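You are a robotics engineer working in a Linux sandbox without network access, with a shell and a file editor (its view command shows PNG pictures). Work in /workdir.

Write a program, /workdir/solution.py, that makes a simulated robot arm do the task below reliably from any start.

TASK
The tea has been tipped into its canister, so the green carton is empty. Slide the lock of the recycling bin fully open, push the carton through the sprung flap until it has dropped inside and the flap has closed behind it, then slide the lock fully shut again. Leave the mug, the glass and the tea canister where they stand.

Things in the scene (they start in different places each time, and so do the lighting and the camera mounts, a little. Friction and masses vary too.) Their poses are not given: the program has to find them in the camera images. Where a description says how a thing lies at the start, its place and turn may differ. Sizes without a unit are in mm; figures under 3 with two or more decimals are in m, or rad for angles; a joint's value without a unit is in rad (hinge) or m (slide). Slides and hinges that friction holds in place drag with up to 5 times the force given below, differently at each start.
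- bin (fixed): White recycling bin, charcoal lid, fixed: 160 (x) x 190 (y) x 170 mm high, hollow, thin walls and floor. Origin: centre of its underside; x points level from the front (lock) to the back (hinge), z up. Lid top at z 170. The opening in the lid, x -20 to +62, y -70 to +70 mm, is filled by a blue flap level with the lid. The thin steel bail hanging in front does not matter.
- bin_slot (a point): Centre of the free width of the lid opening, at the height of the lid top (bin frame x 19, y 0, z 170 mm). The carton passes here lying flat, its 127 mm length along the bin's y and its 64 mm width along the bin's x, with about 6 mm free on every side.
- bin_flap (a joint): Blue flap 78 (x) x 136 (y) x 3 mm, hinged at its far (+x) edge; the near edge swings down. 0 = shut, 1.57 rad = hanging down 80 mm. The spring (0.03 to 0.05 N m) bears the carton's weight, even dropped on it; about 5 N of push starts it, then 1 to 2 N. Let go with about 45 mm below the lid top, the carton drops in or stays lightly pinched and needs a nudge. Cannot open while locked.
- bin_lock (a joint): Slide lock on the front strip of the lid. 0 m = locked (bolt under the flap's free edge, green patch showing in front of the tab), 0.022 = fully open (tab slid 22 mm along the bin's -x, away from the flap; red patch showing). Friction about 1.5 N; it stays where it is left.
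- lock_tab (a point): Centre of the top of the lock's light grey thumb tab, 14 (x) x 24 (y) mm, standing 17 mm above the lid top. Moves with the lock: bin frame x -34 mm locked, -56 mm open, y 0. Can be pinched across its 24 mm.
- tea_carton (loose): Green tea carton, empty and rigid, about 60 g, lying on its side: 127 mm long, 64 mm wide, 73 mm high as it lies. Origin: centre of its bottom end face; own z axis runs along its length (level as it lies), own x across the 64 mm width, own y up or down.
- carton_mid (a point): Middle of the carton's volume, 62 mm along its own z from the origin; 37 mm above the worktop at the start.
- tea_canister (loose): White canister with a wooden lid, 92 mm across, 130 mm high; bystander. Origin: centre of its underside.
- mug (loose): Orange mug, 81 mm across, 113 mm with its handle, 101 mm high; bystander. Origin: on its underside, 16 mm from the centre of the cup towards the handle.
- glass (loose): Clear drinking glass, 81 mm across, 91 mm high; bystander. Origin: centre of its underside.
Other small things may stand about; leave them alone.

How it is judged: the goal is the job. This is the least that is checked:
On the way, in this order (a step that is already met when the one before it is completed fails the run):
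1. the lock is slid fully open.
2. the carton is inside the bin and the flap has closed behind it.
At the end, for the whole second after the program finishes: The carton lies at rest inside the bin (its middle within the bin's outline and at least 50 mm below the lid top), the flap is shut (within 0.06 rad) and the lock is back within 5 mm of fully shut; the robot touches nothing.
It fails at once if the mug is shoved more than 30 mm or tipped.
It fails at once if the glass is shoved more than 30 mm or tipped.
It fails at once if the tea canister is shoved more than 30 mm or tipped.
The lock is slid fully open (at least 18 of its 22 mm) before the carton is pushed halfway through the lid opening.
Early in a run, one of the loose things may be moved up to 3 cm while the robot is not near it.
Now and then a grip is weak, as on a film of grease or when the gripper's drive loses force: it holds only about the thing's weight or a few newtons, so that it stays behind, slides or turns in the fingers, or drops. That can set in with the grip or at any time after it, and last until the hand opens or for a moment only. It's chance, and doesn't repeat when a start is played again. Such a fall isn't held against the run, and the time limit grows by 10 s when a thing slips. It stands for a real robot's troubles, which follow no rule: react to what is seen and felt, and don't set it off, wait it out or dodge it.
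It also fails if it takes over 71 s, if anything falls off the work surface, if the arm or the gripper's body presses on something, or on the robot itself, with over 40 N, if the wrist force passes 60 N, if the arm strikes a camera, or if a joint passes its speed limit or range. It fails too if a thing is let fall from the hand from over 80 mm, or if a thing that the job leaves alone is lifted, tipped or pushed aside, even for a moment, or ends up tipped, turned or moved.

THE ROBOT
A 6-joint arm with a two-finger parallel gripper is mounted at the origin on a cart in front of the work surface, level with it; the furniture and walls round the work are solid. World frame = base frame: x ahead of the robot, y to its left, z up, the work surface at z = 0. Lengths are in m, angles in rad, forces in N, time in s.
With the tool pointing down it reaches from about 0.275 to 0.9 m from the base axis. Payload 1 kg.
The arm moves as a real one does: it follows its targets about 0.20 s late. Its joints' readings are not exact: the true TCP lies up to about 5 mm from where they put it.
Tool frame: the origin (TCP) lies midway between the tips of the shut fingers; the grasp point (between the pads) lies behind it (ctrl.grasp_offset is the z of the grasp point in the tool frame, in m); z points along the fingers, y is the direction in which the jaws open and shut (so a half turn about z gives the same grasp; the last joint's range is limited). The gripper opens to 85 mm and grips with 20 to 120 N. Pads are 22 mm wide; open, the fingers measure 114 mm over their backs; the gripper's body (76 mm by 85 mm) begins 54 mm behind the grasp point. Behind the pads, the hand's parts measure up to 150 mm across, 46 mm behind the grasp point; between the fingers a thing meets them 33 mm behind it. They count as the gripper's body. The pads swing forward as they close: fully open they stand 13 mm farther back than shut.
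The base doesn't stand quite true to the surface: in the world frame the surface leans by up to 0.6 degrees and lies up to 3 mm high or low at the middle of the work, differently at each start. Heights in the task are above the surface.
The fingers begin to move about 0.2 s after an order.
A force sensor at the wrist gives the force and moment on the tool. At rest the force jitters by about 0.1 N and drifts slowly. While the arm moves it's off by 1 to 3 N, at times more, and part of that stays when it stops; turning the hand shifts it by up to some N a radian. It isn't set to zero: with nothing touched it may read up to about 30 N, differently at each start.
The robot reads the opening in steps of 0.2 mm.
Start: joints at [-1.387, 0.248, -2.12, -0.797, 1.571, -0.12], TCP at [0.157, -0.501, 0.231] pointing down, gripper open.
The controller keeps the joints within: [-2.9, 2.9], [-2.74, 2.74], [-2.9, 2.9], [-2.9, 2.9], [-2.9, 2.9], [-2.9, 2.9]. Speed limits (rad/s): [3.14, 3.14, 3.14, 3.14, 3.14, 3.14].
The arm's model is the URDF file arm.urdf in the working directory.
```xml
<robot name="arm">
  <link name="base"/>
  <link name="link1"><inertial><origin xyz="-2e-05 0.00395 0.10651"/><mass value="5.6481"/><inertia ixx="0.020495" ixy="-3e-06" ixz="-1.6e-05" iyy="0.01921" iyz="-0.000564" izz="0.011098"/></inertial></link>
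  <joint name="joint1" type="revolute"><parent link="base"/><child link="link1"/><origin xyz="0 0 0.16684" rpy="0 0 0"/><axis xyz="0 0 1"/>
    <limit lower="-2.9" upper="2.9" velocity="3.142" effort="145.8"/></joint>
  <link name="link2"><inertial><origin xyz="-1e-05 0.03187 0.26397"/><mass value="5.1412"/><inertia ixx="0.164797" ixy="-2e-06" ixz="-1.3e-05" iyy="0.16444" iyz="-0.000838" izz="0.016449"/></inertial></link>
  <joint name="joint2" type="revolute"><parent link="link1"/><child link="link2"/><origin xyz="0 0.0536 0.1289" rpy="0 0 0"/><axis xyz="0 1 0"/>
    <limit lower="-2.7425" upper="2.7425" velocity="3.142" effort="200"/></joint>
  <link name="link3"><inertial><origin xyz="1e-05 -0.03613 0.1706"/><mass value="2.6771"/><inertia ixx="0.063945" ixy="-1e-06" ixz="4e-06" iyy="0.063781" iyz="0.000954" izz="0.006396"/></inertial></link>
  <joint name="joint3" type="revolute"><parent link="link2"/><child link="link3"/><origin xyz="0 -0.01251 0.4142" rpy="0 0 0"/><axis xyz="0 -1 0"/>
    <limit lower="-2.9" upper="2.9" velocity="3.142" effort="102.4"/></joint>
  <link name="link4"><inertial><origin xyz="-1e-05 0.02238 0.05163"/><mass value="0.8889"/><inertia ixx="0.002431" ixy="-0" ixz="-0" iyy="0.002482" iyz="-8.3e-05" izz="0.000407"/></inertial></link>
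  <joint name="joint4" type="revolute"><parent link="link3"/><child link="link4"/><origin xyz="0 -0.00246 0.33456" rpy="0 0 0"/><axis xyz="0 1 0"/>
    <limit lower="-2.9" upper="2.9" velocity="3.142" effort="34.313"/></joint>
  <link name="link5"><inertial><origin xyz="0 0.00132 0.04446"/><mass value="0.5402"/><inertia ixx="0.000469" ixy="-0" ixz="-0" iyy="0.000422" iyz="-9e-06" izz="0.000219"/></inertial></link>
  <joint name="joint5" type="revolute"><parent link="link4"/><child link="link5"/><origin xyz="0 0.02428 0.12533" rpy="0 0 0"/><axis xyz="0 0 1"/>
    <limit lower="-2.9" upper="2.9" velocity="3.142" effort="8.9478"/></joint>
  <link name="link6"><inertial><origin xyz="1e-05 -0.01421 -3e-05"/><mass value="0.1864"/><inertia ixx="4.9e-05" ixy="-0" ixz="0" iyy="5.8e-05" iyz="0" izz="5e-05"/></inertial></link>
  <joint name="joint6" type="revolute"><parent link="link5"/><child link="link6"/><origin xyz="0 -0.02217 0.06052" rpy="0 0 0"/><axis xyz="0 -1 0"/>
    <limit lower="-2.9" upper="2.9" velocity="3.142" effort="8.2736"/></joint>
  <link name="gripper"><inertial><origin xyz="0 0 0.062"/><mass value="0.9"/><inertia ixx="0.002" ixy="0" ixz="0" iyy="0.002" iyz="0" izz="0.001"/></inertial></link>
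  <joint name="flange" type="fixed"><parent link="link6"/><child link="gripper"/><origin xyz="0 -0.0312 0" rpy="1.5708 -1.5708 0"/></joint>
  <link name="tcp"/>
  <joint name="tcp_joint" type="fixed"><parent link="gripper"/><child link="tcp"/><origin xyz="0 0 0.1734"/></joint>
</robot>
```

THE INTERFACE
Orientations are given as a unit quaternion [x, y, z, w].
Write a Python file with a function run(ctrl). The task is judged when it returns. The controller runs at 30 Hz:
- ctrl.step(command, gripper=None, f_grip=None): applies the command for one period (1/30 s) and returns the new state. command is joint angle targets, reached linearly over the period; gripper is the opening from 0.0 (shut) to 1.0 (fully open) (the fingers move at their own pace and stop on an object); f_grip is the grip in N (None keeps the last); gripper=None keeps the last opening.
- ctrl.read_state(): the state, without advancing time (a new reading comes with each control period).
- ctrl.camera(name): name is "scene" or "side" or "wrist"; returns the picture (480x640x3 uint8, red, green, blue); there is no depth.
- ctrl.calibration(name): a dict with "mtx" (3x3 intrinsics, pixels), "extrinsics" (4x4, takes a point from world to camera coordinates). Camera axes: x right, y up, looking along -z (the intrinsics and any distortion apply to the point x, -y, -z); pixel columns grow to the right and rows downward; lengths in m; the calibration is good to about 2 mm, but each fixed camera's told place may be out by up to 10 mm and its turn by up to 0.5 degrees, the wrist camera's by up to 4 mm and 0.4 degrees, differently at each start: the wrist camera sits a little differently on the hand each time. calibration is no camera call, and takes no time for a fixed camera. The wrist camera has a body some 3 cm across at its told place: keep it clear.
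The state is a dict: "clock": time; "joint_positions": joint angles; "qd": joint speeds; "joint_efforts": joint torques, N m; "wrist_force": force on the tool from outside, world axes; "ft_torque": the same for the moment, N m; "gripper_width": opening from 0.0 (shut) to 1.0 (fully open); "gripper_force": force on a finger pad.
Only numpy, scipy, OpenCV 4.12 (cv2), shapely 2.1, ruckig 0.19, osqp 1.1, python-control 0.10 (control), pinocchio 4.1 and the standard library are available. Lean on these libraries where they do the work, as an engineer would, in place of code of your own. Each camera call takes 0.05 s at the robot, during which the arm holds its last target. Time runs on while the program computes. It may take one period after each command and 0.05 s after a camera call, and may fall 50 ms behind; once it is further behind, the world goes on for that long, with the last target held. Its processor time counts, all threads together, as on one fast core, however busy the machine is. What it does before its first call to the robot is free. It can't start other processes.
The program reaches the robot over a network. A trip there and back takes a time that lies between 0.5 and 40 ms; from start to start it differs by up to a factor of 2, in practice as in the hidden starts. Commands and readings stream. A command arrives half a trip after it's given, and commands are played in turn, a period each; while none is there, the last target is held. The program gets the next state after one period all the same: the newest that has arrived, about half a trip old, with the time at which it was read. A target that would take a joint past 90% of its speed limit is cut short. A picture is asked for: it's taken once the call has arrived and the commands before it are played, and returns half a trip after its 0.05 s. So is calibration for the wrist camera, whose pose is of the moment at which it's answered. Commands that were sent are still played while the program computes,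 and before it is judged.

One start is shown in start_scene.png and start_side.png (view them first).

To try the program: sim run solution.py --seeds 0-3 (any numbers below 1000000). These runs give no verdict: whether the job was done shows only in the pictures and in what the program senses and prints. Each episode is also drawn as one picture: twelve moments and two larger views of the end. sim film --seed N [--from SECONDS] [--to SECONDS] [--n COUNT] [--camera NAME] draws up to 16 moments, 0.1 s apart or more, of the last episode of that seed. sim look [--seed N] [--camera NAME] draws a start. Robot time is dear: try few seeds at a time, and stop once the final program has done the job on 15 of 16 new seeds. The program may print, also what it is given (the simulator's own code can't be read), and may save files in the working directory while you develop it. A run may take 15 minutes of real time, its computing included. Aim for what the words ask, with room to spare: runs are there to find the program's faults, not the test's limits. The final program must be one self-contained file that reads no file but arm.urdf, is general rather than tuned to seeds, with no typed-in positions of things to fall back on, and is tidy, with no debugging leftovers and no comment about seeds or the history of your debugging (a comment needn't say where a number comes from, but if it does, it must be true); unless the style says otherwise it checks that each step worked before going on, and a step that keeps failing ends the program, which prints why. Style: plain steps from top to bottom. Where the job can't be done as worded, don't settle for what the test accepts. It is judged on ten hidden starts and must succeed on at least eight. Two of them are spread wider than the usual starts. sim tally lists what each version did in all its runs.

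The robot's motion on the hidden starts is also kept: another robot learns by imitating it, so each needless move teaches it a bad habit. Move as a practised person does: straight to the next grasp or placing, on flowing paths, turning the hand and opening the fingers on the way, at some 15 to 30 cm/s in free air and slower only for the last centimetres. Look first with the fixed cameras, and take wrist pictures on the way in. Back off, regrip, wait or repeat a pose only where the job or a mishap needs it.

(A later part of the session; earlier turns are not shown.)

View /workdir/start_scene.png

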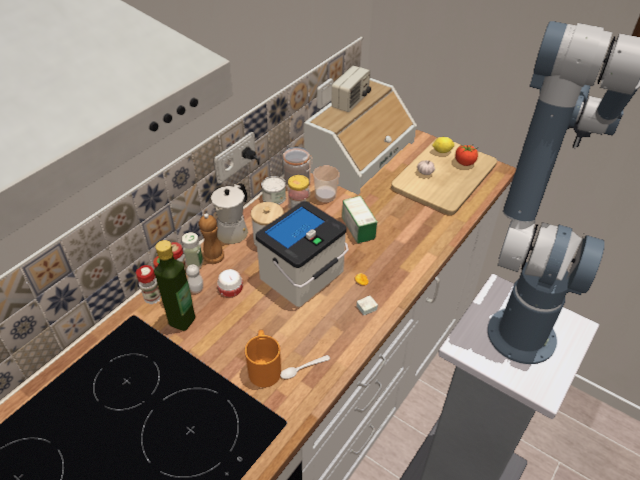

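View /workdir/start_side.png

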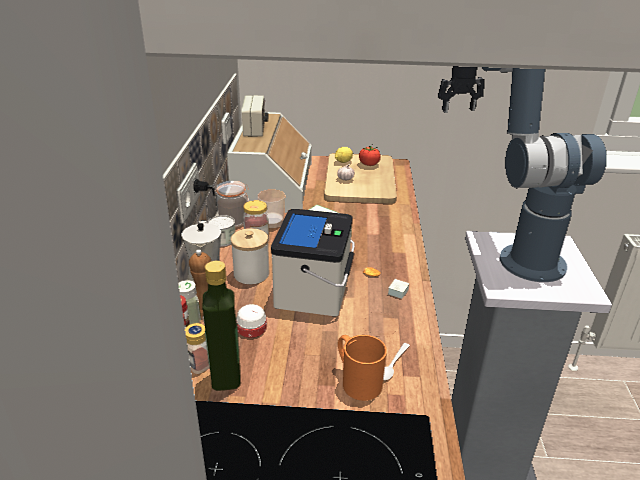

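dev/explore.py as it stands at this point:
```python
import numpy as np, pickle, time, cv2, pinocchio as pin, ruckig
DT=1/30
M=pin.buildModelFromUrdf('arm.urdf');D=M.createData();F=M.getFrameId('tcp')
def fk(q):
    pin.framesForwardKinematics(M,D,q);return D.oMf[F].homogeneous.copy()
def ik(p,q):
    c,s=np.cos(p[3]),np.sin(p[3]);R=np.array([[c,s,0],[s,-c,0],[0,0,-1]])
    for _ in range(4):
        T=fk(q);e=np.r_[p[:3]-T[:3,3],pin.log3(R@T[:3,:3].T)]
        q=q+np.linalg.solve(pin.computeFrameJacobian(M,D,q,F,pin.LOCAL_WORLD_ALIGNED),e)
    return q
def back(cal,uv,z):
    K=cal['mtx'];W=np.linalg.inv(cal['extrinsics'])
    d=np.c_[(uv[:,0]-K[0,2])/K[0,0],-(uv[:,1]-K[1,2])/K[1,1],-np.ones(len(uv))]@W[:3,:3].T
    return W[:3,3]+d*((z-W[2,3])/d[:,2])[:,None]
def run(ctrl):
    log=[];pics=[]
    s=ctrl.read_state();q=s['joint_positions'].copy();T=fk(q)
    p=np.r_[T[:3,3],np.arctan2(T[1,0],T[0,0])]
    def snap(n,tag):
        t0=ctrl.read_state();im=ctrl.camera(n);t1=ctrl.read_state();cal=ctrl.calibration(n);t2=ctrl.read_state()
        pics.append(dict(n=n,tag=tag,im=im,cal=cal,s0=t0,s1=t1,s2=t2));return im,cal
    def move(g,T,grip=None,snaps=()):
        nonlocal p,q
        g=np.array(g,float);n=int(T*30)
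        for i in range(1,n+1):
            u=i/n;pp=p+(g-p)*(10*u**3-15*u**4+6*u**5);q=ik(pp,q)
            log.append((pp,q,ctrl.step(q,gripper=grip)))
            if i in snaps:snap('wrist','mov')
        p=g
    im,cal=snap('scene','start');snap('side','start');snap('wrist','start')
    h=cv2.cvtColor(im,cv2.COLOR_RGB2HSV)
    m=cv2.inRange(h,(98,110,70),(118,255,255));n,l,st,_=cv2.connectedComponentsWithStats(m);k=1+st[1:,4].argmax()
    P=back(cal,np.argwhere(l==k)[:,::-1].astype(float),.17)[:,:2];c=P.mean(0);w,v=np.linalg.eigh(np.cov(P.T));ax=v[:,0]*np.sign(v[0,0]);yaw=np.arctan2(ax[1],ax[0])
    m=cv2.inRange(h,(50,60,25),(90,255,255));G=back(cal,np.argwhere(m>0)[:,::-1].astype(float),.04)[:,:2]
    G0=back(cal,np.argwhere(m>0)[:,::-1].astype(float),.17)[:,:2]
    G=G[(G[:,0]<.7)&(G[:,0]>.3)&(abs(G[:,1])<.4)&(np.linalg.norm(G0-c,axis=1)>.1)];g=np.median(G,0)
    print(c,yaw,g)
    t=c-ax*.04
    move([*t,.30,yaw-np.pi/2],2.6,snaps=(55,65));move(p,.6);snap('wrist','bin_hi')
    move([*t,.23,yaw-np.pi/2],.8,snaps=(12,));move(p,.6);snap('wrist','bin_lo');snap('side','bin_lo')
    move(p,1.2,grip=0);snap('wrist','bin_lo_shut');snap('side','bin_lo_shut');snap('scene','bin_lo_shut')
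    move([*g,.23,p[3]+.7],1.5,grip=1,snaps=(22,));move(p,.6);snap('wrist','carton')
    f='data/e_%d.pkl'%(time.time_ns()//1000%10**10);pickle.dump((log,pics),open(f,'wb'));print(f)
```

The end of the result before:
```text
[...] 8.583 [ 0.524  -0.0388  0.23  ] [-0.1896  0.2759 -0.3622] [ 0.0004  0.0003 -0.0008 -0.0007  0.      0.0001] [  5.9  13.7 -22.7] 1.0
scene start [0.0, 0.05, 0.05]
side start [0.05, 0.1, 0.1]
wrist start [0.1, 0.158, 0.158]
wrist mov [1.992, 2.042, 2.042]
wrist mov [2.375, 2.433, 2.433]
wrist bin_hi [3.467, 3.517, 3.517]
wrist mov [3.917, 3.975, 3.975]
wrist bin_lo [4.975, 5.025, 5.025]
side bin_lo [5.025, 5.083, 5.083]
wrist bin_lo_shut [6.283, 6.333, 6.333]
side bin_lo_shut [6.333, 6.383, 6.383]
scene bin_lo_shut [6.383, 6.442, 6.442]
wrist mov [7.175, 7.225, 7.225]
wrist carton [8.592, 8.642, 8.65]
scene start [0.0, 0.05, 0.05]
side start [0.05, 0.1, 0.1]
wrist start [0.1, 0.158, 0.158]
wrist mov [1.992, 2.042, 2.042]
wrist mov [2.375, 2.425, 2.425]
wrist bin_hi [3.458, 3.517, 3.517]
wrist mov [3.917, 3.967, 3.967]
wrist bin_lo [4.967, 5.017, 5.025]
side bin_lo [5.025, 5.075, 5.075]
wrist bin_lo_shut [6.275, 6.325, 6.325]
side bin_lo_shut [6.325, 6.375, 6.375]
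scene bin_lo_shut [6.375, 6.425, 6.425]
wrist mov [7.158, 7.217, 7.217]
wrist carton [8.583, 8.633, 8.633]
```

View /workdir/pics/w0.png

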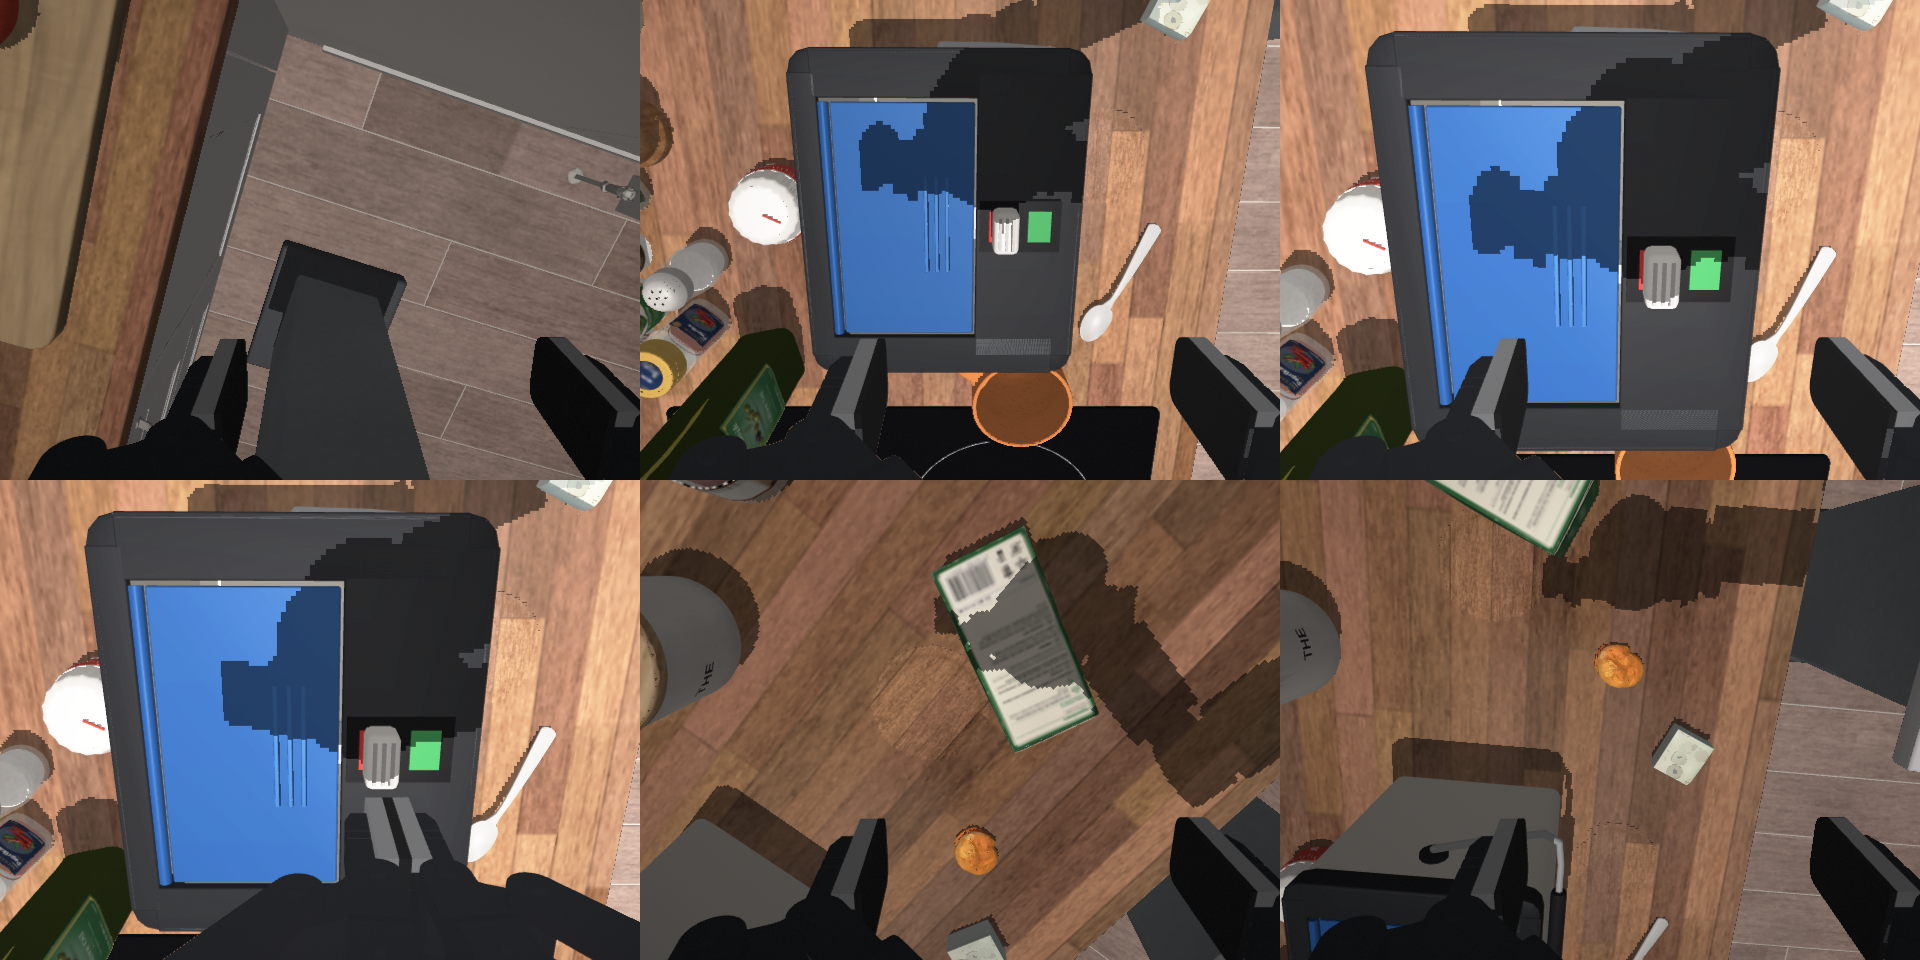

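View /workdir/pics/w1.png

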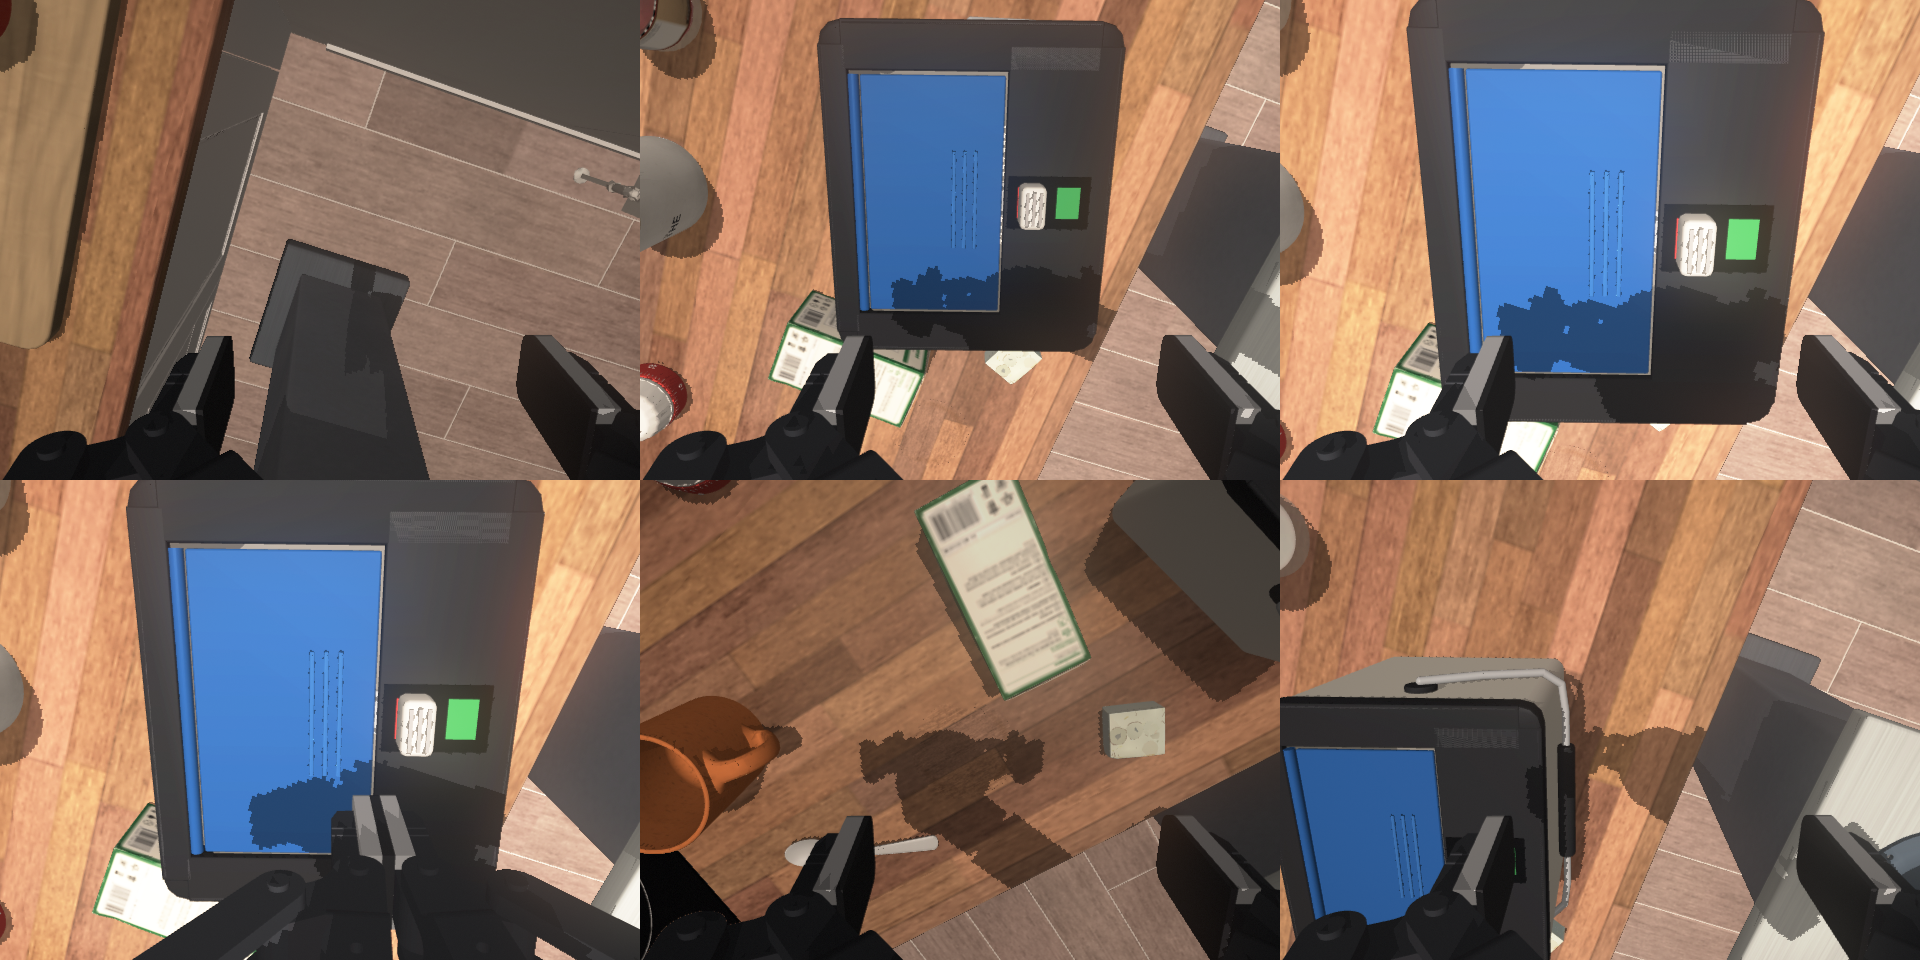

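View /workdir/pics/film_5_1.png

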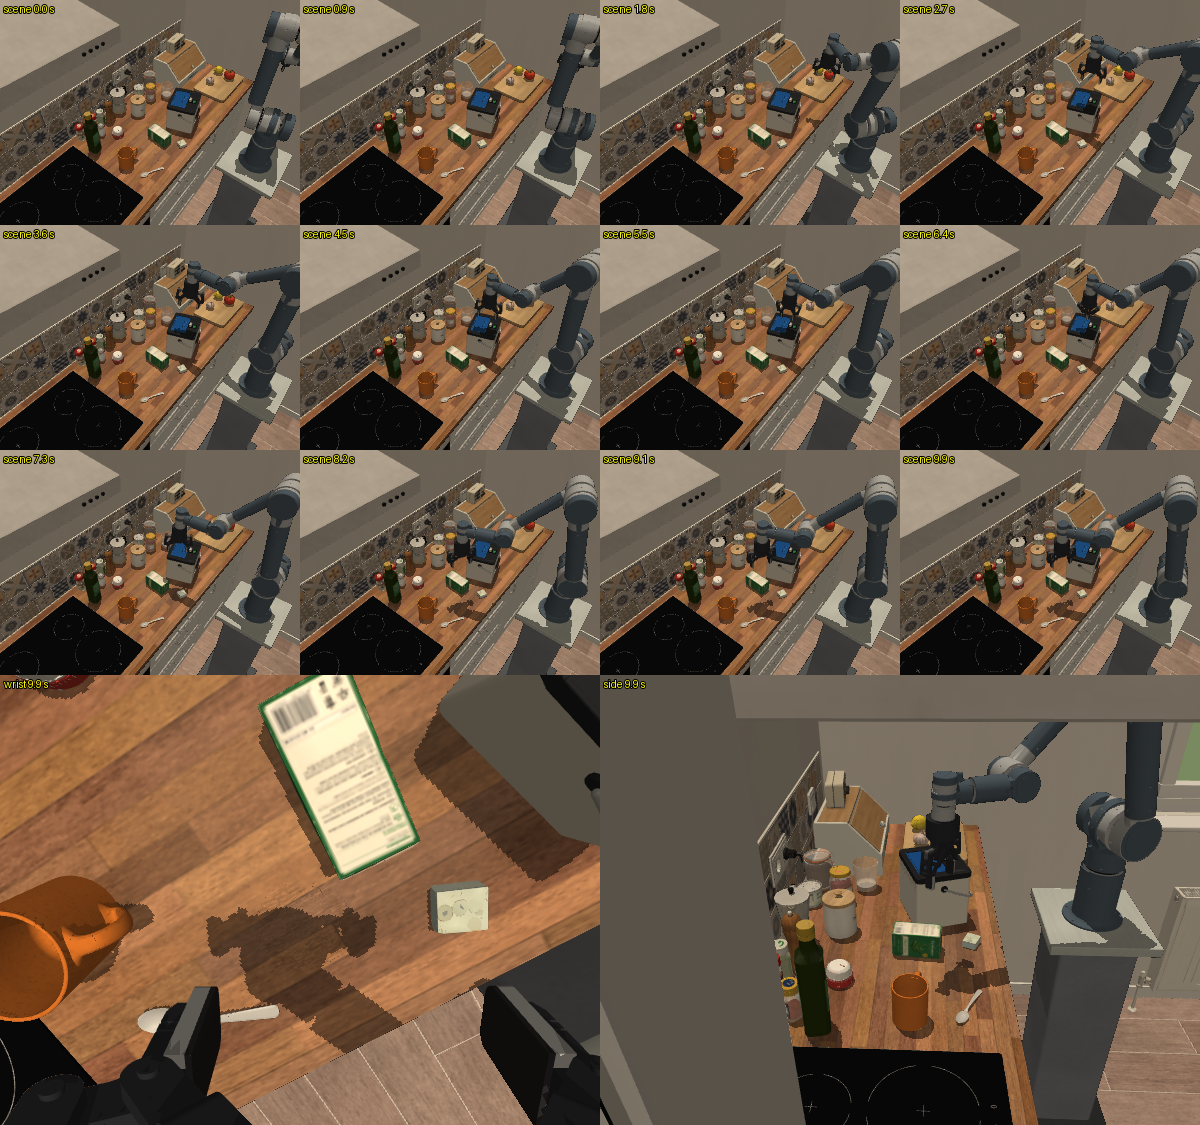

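```bash
cd /workdir; cat > dev/a3.py <<'E'
import pickle,glob,numpy as np,cv2,sys
sys.path.insert(0,'dev');from explore import *
np.set_printoptions(precision=4,suppress=True,linewidth=150)
rows=[];rect=[]
for i,f in enumerate(sorted(glob.glob('data/e_*'))):
    log,pics=pickle.load(open(f,'rb'))
    W={p['tag']:p for p in pics if p['n']=='wrist'}
    g=lambda a:(255*(a/255.)**.6).astype('u1')
    rows.append(np.hstack([cv2.resize(g(W[t]['im'][310:440,a:a+130]),None,fx=3.6,fy=3.6,interpolation=cv2.INTER_NEAREST) for t,a in(('start',150),('start',505),('bin_hi',150),('bin_lo_shut',325))]))
    if i==0:
        print(W['start']['im'][350,205:255]);
    p=W['bin_lo'];E=p['cal']['extrinsics'];K=p['cal']['mtx'];T=fk(p['s0']['joint_positions'])
    X,Y=np.meshgrid(np.arange(-.11,.11,.00033),np.arange(-.13,.06,.00033),indexing='ij')
    Pw=T[:3,3]+X[...,None]*T[:3,0]+Y[...,None]*T[:3,1];Pw[...,2]=.17
    P=Pw@E[:3,:3].T+E[:3,3]
    u=K[0,0]*P[...,0]/-P[...,2]+K[0,2];v=K[1,1]*P[...,1]/P[...,2]+K[1,2]
    rect.append(cv2.remap(p['im'],u.astype('f4'),v.astype('f4'),cv2.INTER_CUBIC)[::-1])
cv2.imwrite('pics/f.png',np.vstack(rows)[...,::-1]);cv2.imwrite('pics/r.png',np.hstack(rect)[...,::-1])
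E
python3 dev/a3.py >/dev/null
```

View /workdir/pics/f.png

View /workdir/pics/r.png

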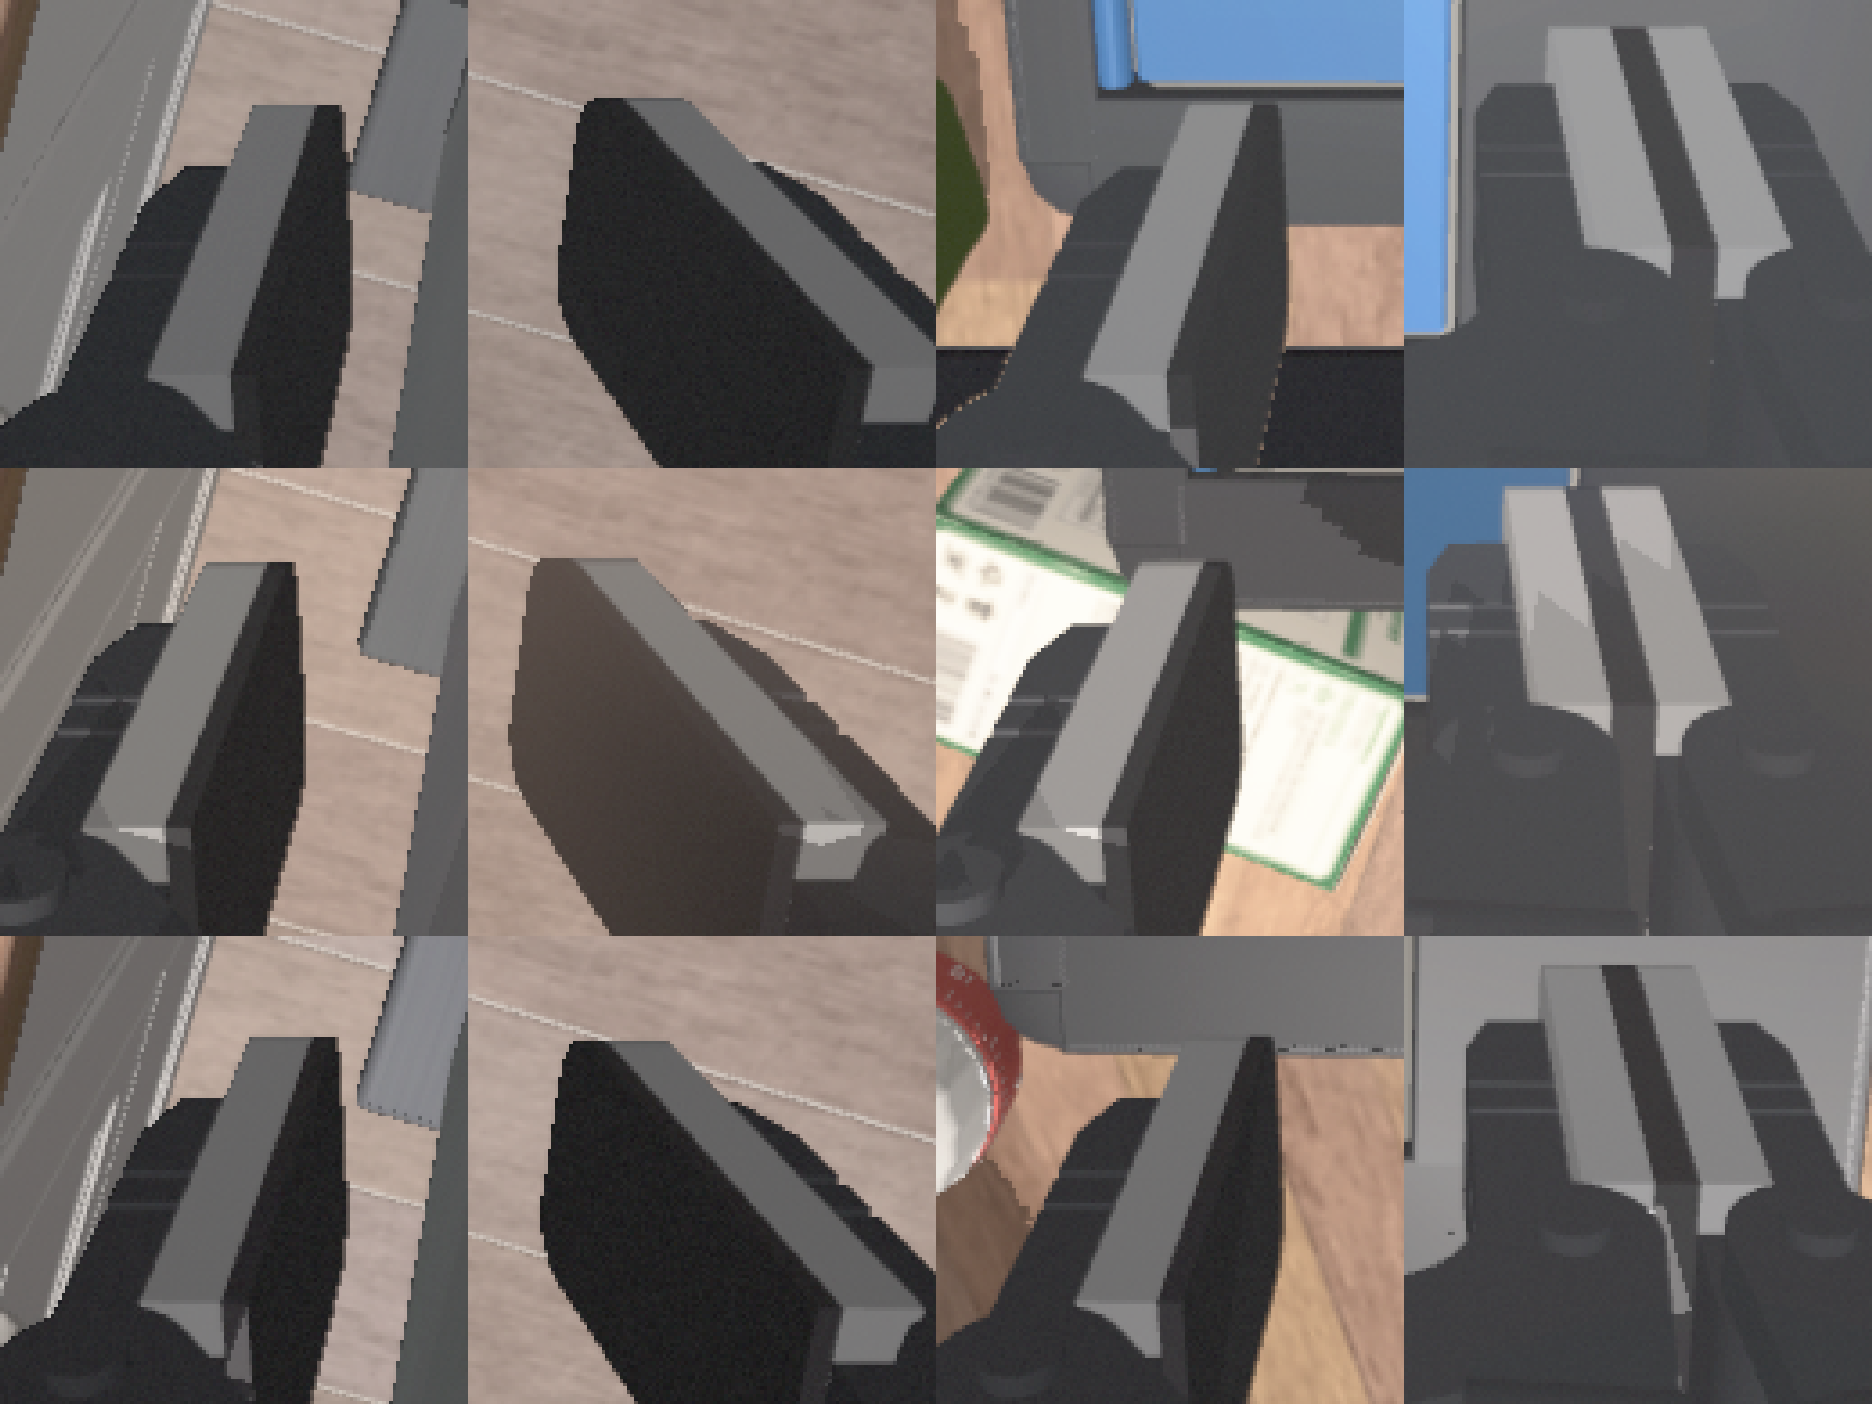

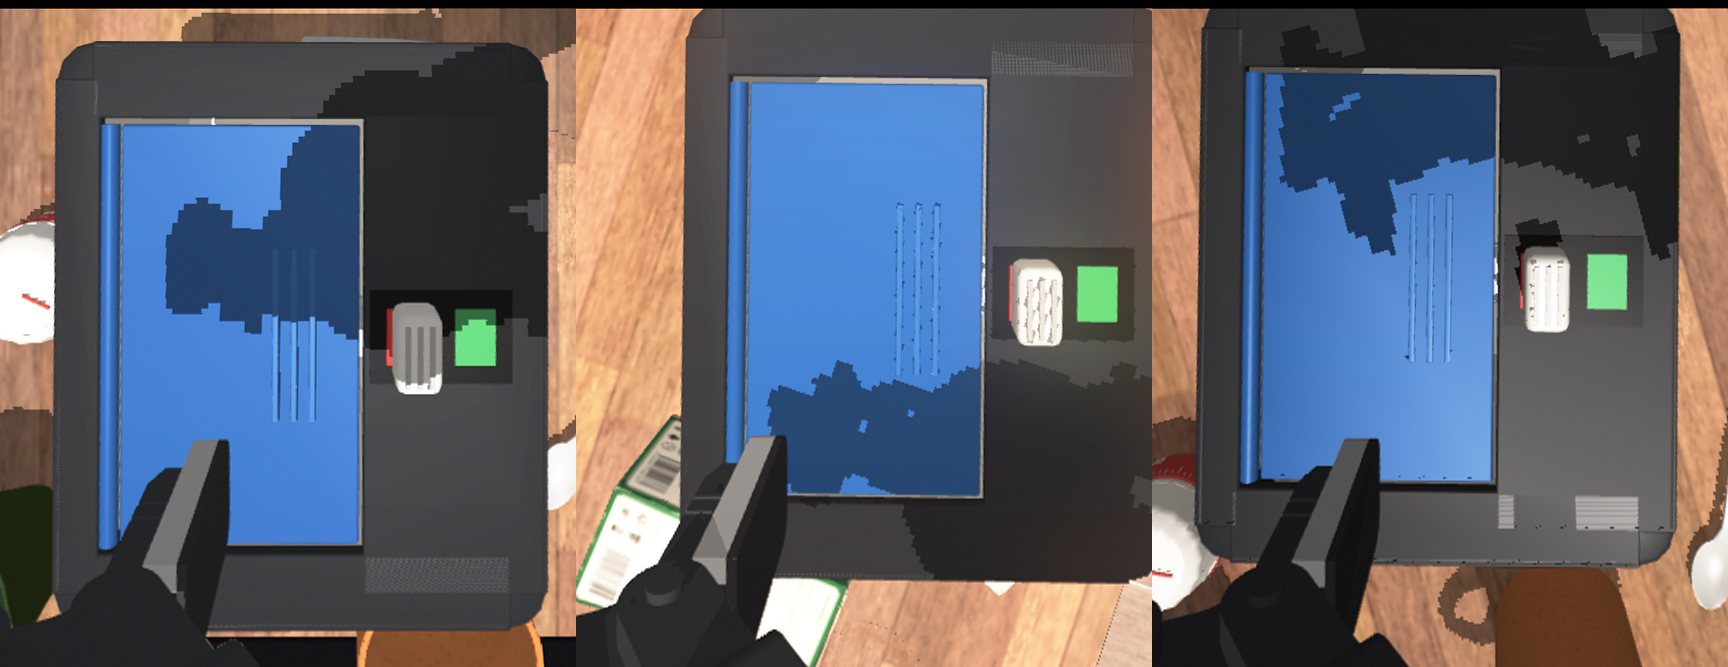

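```bash
cd /workdir; python3 - <<'E'
s=open('dev/explore.py').read()
i=s.index("    t=c-ax*.04");j=s.index("    f='data/e_")
s=s[:i]+'''    t=c-ax*.02
    move([*t,.33,yaw-np.pi/2],2.6);move(p,.8);snap('wrist','a')
    move([*t,.24,yaw-np.pi/2],.8);move(p,.8);snap('wrist','b')
    move([*t,.26,yaw],1.3);move(p,.8);snap('wrist','c')
    move([*t,.26,yaw+np.pi/2],1.3);move(p,.8);snap('wrist','d');snap('side','d');snap('scene','d')
'''+s[j:].replace('data/e_','data/c_')
open('dev/explore2.py','w').write(s)
E
sim run dev/explore2.py --seeds 3-4
```

```text
seed 3: ran (10.98 s)
  peaks (forces smoothed over 0.04 s; joint_speed as a share of its limit): {'wrist_N': 0.99, 'joint_speed': 0.68}
  printed:
    [ 0.5526735  -0.01487962] 0.08041705746686896 [0.47430968 0.25302235]
    data/c_8753784435.pkl
seed 4: ran (10.98 s)
  peaks (forces smoothed over 0.04 s; joint_speed as a share of its limit): {'wrist_N': 1.03, 'joint_speed': 0.68}
  printed:
    [0.53472535 0.12835637] -0.268619633024492 [ 0.48232387 -0.18907948]
    data/c_8755752096.pkl
seed 3 drawn, picture: /workdir/pics/film_7_3.png
seed 4 drawn, picture: /workdir/pics/film_7_4.png
2 run
```

```bash
cd /workdir; cat > dev/a4.py <<'E'
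import pickle,glob,numpy as np,cv2,sys
from scipy.optimize import least_squares
from scipy.ndimage import map_coordinates
sys.path.insert(0,'dev');from explore import *
np.set_printoptions(precision=2,suppress=True,linewidth=150)
def proj(cal,P):
    E=cal['extrinsics'];K=cal['mtx'];c=P@E[:3,:3].T+E[:3,3]
    return np.stack([K[0,2]-K[0,0]*c[...,0]/c[...,2],K[1,2]+K[1,1]*c[...,1]/c[...,2]],-1)
def place(b,P):
    c,s=np.cos(b[3]),np.sin(b[3]);return P@np.array([[c,s,0],[-s,c,0],[0,0,1]])+b[:3]
def fit(im,cal):
    h=cv2.cvtColor(im,cv2.COLOR_RGB2HSV)
    m=cv2.inRange(h,(98,90,50),(118,255,255));m=cv2.morphologyEx(m,cv2.MORPH_CLOSE,np.ones((7,7),'u1'));n,l,st,_=cv2.connectedComponentsWithStats(m);k=1+st[1:,4].argmax()
    P=back(cal,np.argwhere(l==k)[:,::-1].astype(float),.17)[:,:2]
    (cx,cy),(w,hh),a=cv2.minAreaRect(P.astype('f4'));a=np.radians(a)+(np.pi/2 if w>hh else 0);a=(a+np.pi/2)%np.pi-np.pi/2
    b=np.array([cx-.023*np.cos(a),cy-.023*np.sin(a),.17,a])
    sc=im[...,2].astype('f4')-im[...,0]
    t=np.linspace(0,1,30)
    pts=np.vstack([np.c_[t*0-.019,-.064+.128*t,t*0],np.c_[-.015+.07*t,t*0+.068,t*0],np.c_[-.015+.07*t,t*0-.068,t*0],np.c_[t*0+.059,-.064+.128*t,t*0]])
    nr=np.repeat([[-1,0,0],[0,1,0],[0,-1,0],[1,0,0]],30,0)
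    for it in range(3):
        o=np.linspace(-.004,.004,41)
        Q=place(b,pts[:,None]+nr[:,None]*o[:,None]);uv=proj(cal,Q)
        pr=map_coordinates(sc,[uv[...,1],uv[...,0]],order=1)
        ins=pr[:,:8].mean(1);lev=.5*ins
        k=(pr<lev[:,None]).argmax(1);ok=(ins>30)&(k>0);i=np.where(ok)[0];k=k[i]
        f=(pr[i,k-1]-lev[i])/(pr[i,k-1]-pr[i,k]);e=uv[i,k-1]+f[:,None]*(uv[i,k]-uv[i,k-1])
        def res(b):
            W=back(cal,e,b[2])-b[:3];c,s=np.cos(b[3]),np.sin(b[3]);L=W@np.array([[c,-s,0],[s,c,0],[0,0,1]])
            return ((L-pts[i])*nr[i]).sum(1)*1e3
        b=least_squares(lambda b:res(b)*(i<90),b,loss='cauchy',f_scale=.3).x
    r=res(b);return b,[round(float(np.median(r[i//30==k])),2) if (i//30==k).any() else None for k in range(4)],round(np.median(abs(r[i<90])),2),len(i)
if __name__=='__main__':
  for f in sorted(glob.glob('data/[ce]_*')):
    log,pics=pickle.load(open(f,'rb'));print(f)
    for p in pics:
        if p['n']=='wrist' and p['tag'] not in('start','carton'):
            try:b,*r=fit(p['im'],p['cal'])
            except Exception as e: continue
            T=fk(p['s1']['joint_positions']);C=np.linalg.inv(T)@np.linalg.inv(p['cal']['extrinsics'])
            print(p['tag'],b[:3]*1e3,np.degrees(b[3]).round(2),r,C[:3,3]*1e3,(T[:3,3]-fk(p['s0']['joint_positions'])[:3,3])*1e3)
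E
python3 dev/a4.py
```

```text
data/c_8753784435.pkl
a [527.87 -23.48 166.24] 2.55 [[0.01, 0.01, 0.02, -0.71], np.float64(0.06), 120] [  75.44  -19.59 -142.09] [0.   0.01 0.  ]
b [527.8  -23.84 166.44] 2.58 [[0.01, 0.0, 0.0, -0.77], np.float64(0.06), 120] [  75.44  -19.59 -142.09] [-0.01  0.   -0.03]
c [526.01 -24.94 165.71] 2.56 [[0.01, -0.0, -0.04, -0.54], np.float64(0.07), 120] [  75.44  -19.59 -142.09] [ 0.01 -0.    0.02]
d [527.21 -26.53 166.2 ] 2.44 [[-0.0, 0.0, 0.0, -0.49], np.float64(0.04), 120] [  75.44  -19.59 -142.09] [-0.  0.  0.]
data/c_8755752096.pkl
a [515.37 133.52 167.42] -17.43 [[-0.01, 0.01, 0.01, -0.56], np.float64(0.06), 120] [  75.44  -19.59 -142.09] [0.   0.01 0.  ]
b [515.31 133.23 167.68] -17.44 [[-0.0, -0.0, 0.01, -0.65], np.float64(0.04), 120] [  75.44  -19.59 -142.09] [-0.01 -0.   -0.03]
c [513.82 132.89 167.59] -17.46 [[-0.01, 0.0, 0.01, -0.4], np.float64(0.05), 120] [  75.44  -19.6  -142.09] [ 0.01 -0.    0.02]
d [514.34 131.52 168.  ] -17.39 [[-0.0, -0.0, -0.02, -0.8], np.float64(0.04), 120] [  75.44  -19.59 -142.09] [ 0. -0.  0.]
data/e_8625911367.pkl
mov [612.64 279.66 170.  ] -39.14 [[None, None, None, None], np.float64(nan), 0] [  75.44  -19.59 -142.09] [10.68 24.4   2.06]
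mov [560.34 313.43 175.64] -1.08 [[0.0, -0.02, 0.0, -0.95], np.float64(0.05), 96] [  73.26  -20.54 -142.23] [ 6.11 14.08  0.96]
bin_hi [552.49 298.55 173.  ] -0.72 [[-0.0, 0.0, -0.02, -0.74], np.float64(0.04), 120] [  75.44  -19.59 -142.09] [ 0.01  0.03 -0.01]
mov [551.88 298.22 166.6 ] -0.67 [[-0.0, 0.0, -0.02, -0.74], np.float64(0.04), 120] [  75.44  -19.59 -142.09] [-0.38 -0.2  -6.26]
bin_lo [552.14 298.39 173.03] -0.71 [[0.01, -0.0, -0.02, -0.84], np.float64(0.03), 105] [  75.44  -19.59 -142.09] [-0.02 -0.01 -0.06]
bin_lo_shut [552.17 298.4  173.12] -0.68 [[0.01, -0.01, -0.01, -0.79], np.float64(0.04), 115] [  75.44  -19.59 -142.09] [0.01 0.   0.01]
mov [569.66 413.61 370.42] 1.47 [[None, None, None, None], np.float64(nan), 0] [  75.44  -19.59 -142.09] [  0.44 -18.08   0.15]
data/e_8626347758.pkl
mov [414.12 -82.51 428.18] 16.86 [[None, None, None, None], np.float64(nan), 0] [  75.44  -19.59 -142.09] [ 9.07 14.93  2.65]
mov [480.19   0.58 171.08] 17.26 [[0.0, 0.01, -0.0, -0.96], np.float64(0.04), 106] [  75.44  -19.59 -142.09] [ 5.89 10.13  1.36]
bin_hi [474.83  -7.58 168.96] 17.29 [[0.01, 0.01, -0.0, -0.74], np.float64(0.06), 120] [  75.44  -19.59 -142.09] [ 0.01  0.01 -0.  ]
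mov [474.36  -7.54 162.92] 17.27 [[0.01, 0.0, 0.0, -0.72], np.float64(0.04), 120] [  75.44  -19.59 -142.09] [-0.36  0.06 -7.04]
bin_lo [474.85  -7.84 169.15] 17.28 [[-0.01, -0.0, 0.0, -0.79], np.float64(0.03), 111] [  75.44  -19.59 -142.09] [-0.03  0.   -0.06]
bin_lo_shut [474.87  -7.84 169.15] 17.25 [[-0.0, -0.01, 0.01, -0.78], np.float64(0.03), 108] [  75.44  -19.59 -142.09] [-0.  0. -0.]
mov [480.11 169.01 371.49] 19.49 [[None, None, None, None], np.float64(nan), 0] [  75.44  -19.59 -142.09] [ 0.79 12.39  0.22]
data/e_8630031887.pkl
mov [517.4 152.3 170. ] -18.71 [[None, None, None, None], np.float64(nan), 0] [  75.44  -19.59 -142.09] [ 9.   21.58  2.25]
mov [499.92 200.76 170.09] -18.02 [[0.01, 0.0, -0.02, -1.29], np.float64(0.06), 99] [  75.44  -19.59 -142.1 ] [ 5.17 12.48  1.12]
bin_hi [493.37 188.91 166.85] -17.36 [[0.0, -0.0, 0.01, -0.74], np.float64(0.05), 120] [  75.44  -19.59 -142.09] [ 0.01  0.03 -0.  ]
mov [492.75 188.63 160.29] -17.41 [[-0.0, -0.01, 0.0, -0.76], np.float64(0.05), 120] [  75.44  -19.59 -142.1 ] [-0.4  -0.16 -6.13]
bin_lo [493.64 188.73 167.03] -17.35 [[-0.02, 0.0, 0.01, -0.93], np.float64(0.03), 110] [  75.44  -19.59 -142.09] [-0.03 -0.01 -0.06]
bin_lo_shut [493.67 188.74 167.06] -17.33 [[-0.01, -0.02, 0.01, -0.92], np.float64(0.04), 120] [  75.44  -19.59 -142.09] [-0.01  0.   -0.01]
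mov [491.29 176.32 168.4 ] -15.03 [[-0.01, -0.04, -0.01, -1.24], np.float64(0.04), 96] [  75.44  -19.59 -142.09] [ -1.23 -14.46   0.12]
numpy/_core/fromnumeric.py:3860: RuntimeWarning: Mean of empty slice.
  return _methods._mean(a, axis=axis, dtype=dtype,
numpy/_core/_methods.py:144: RuntimeWarning: invalid value encountered in scalar divide
  ret = ret.dtype.type(ret / rcount)
```

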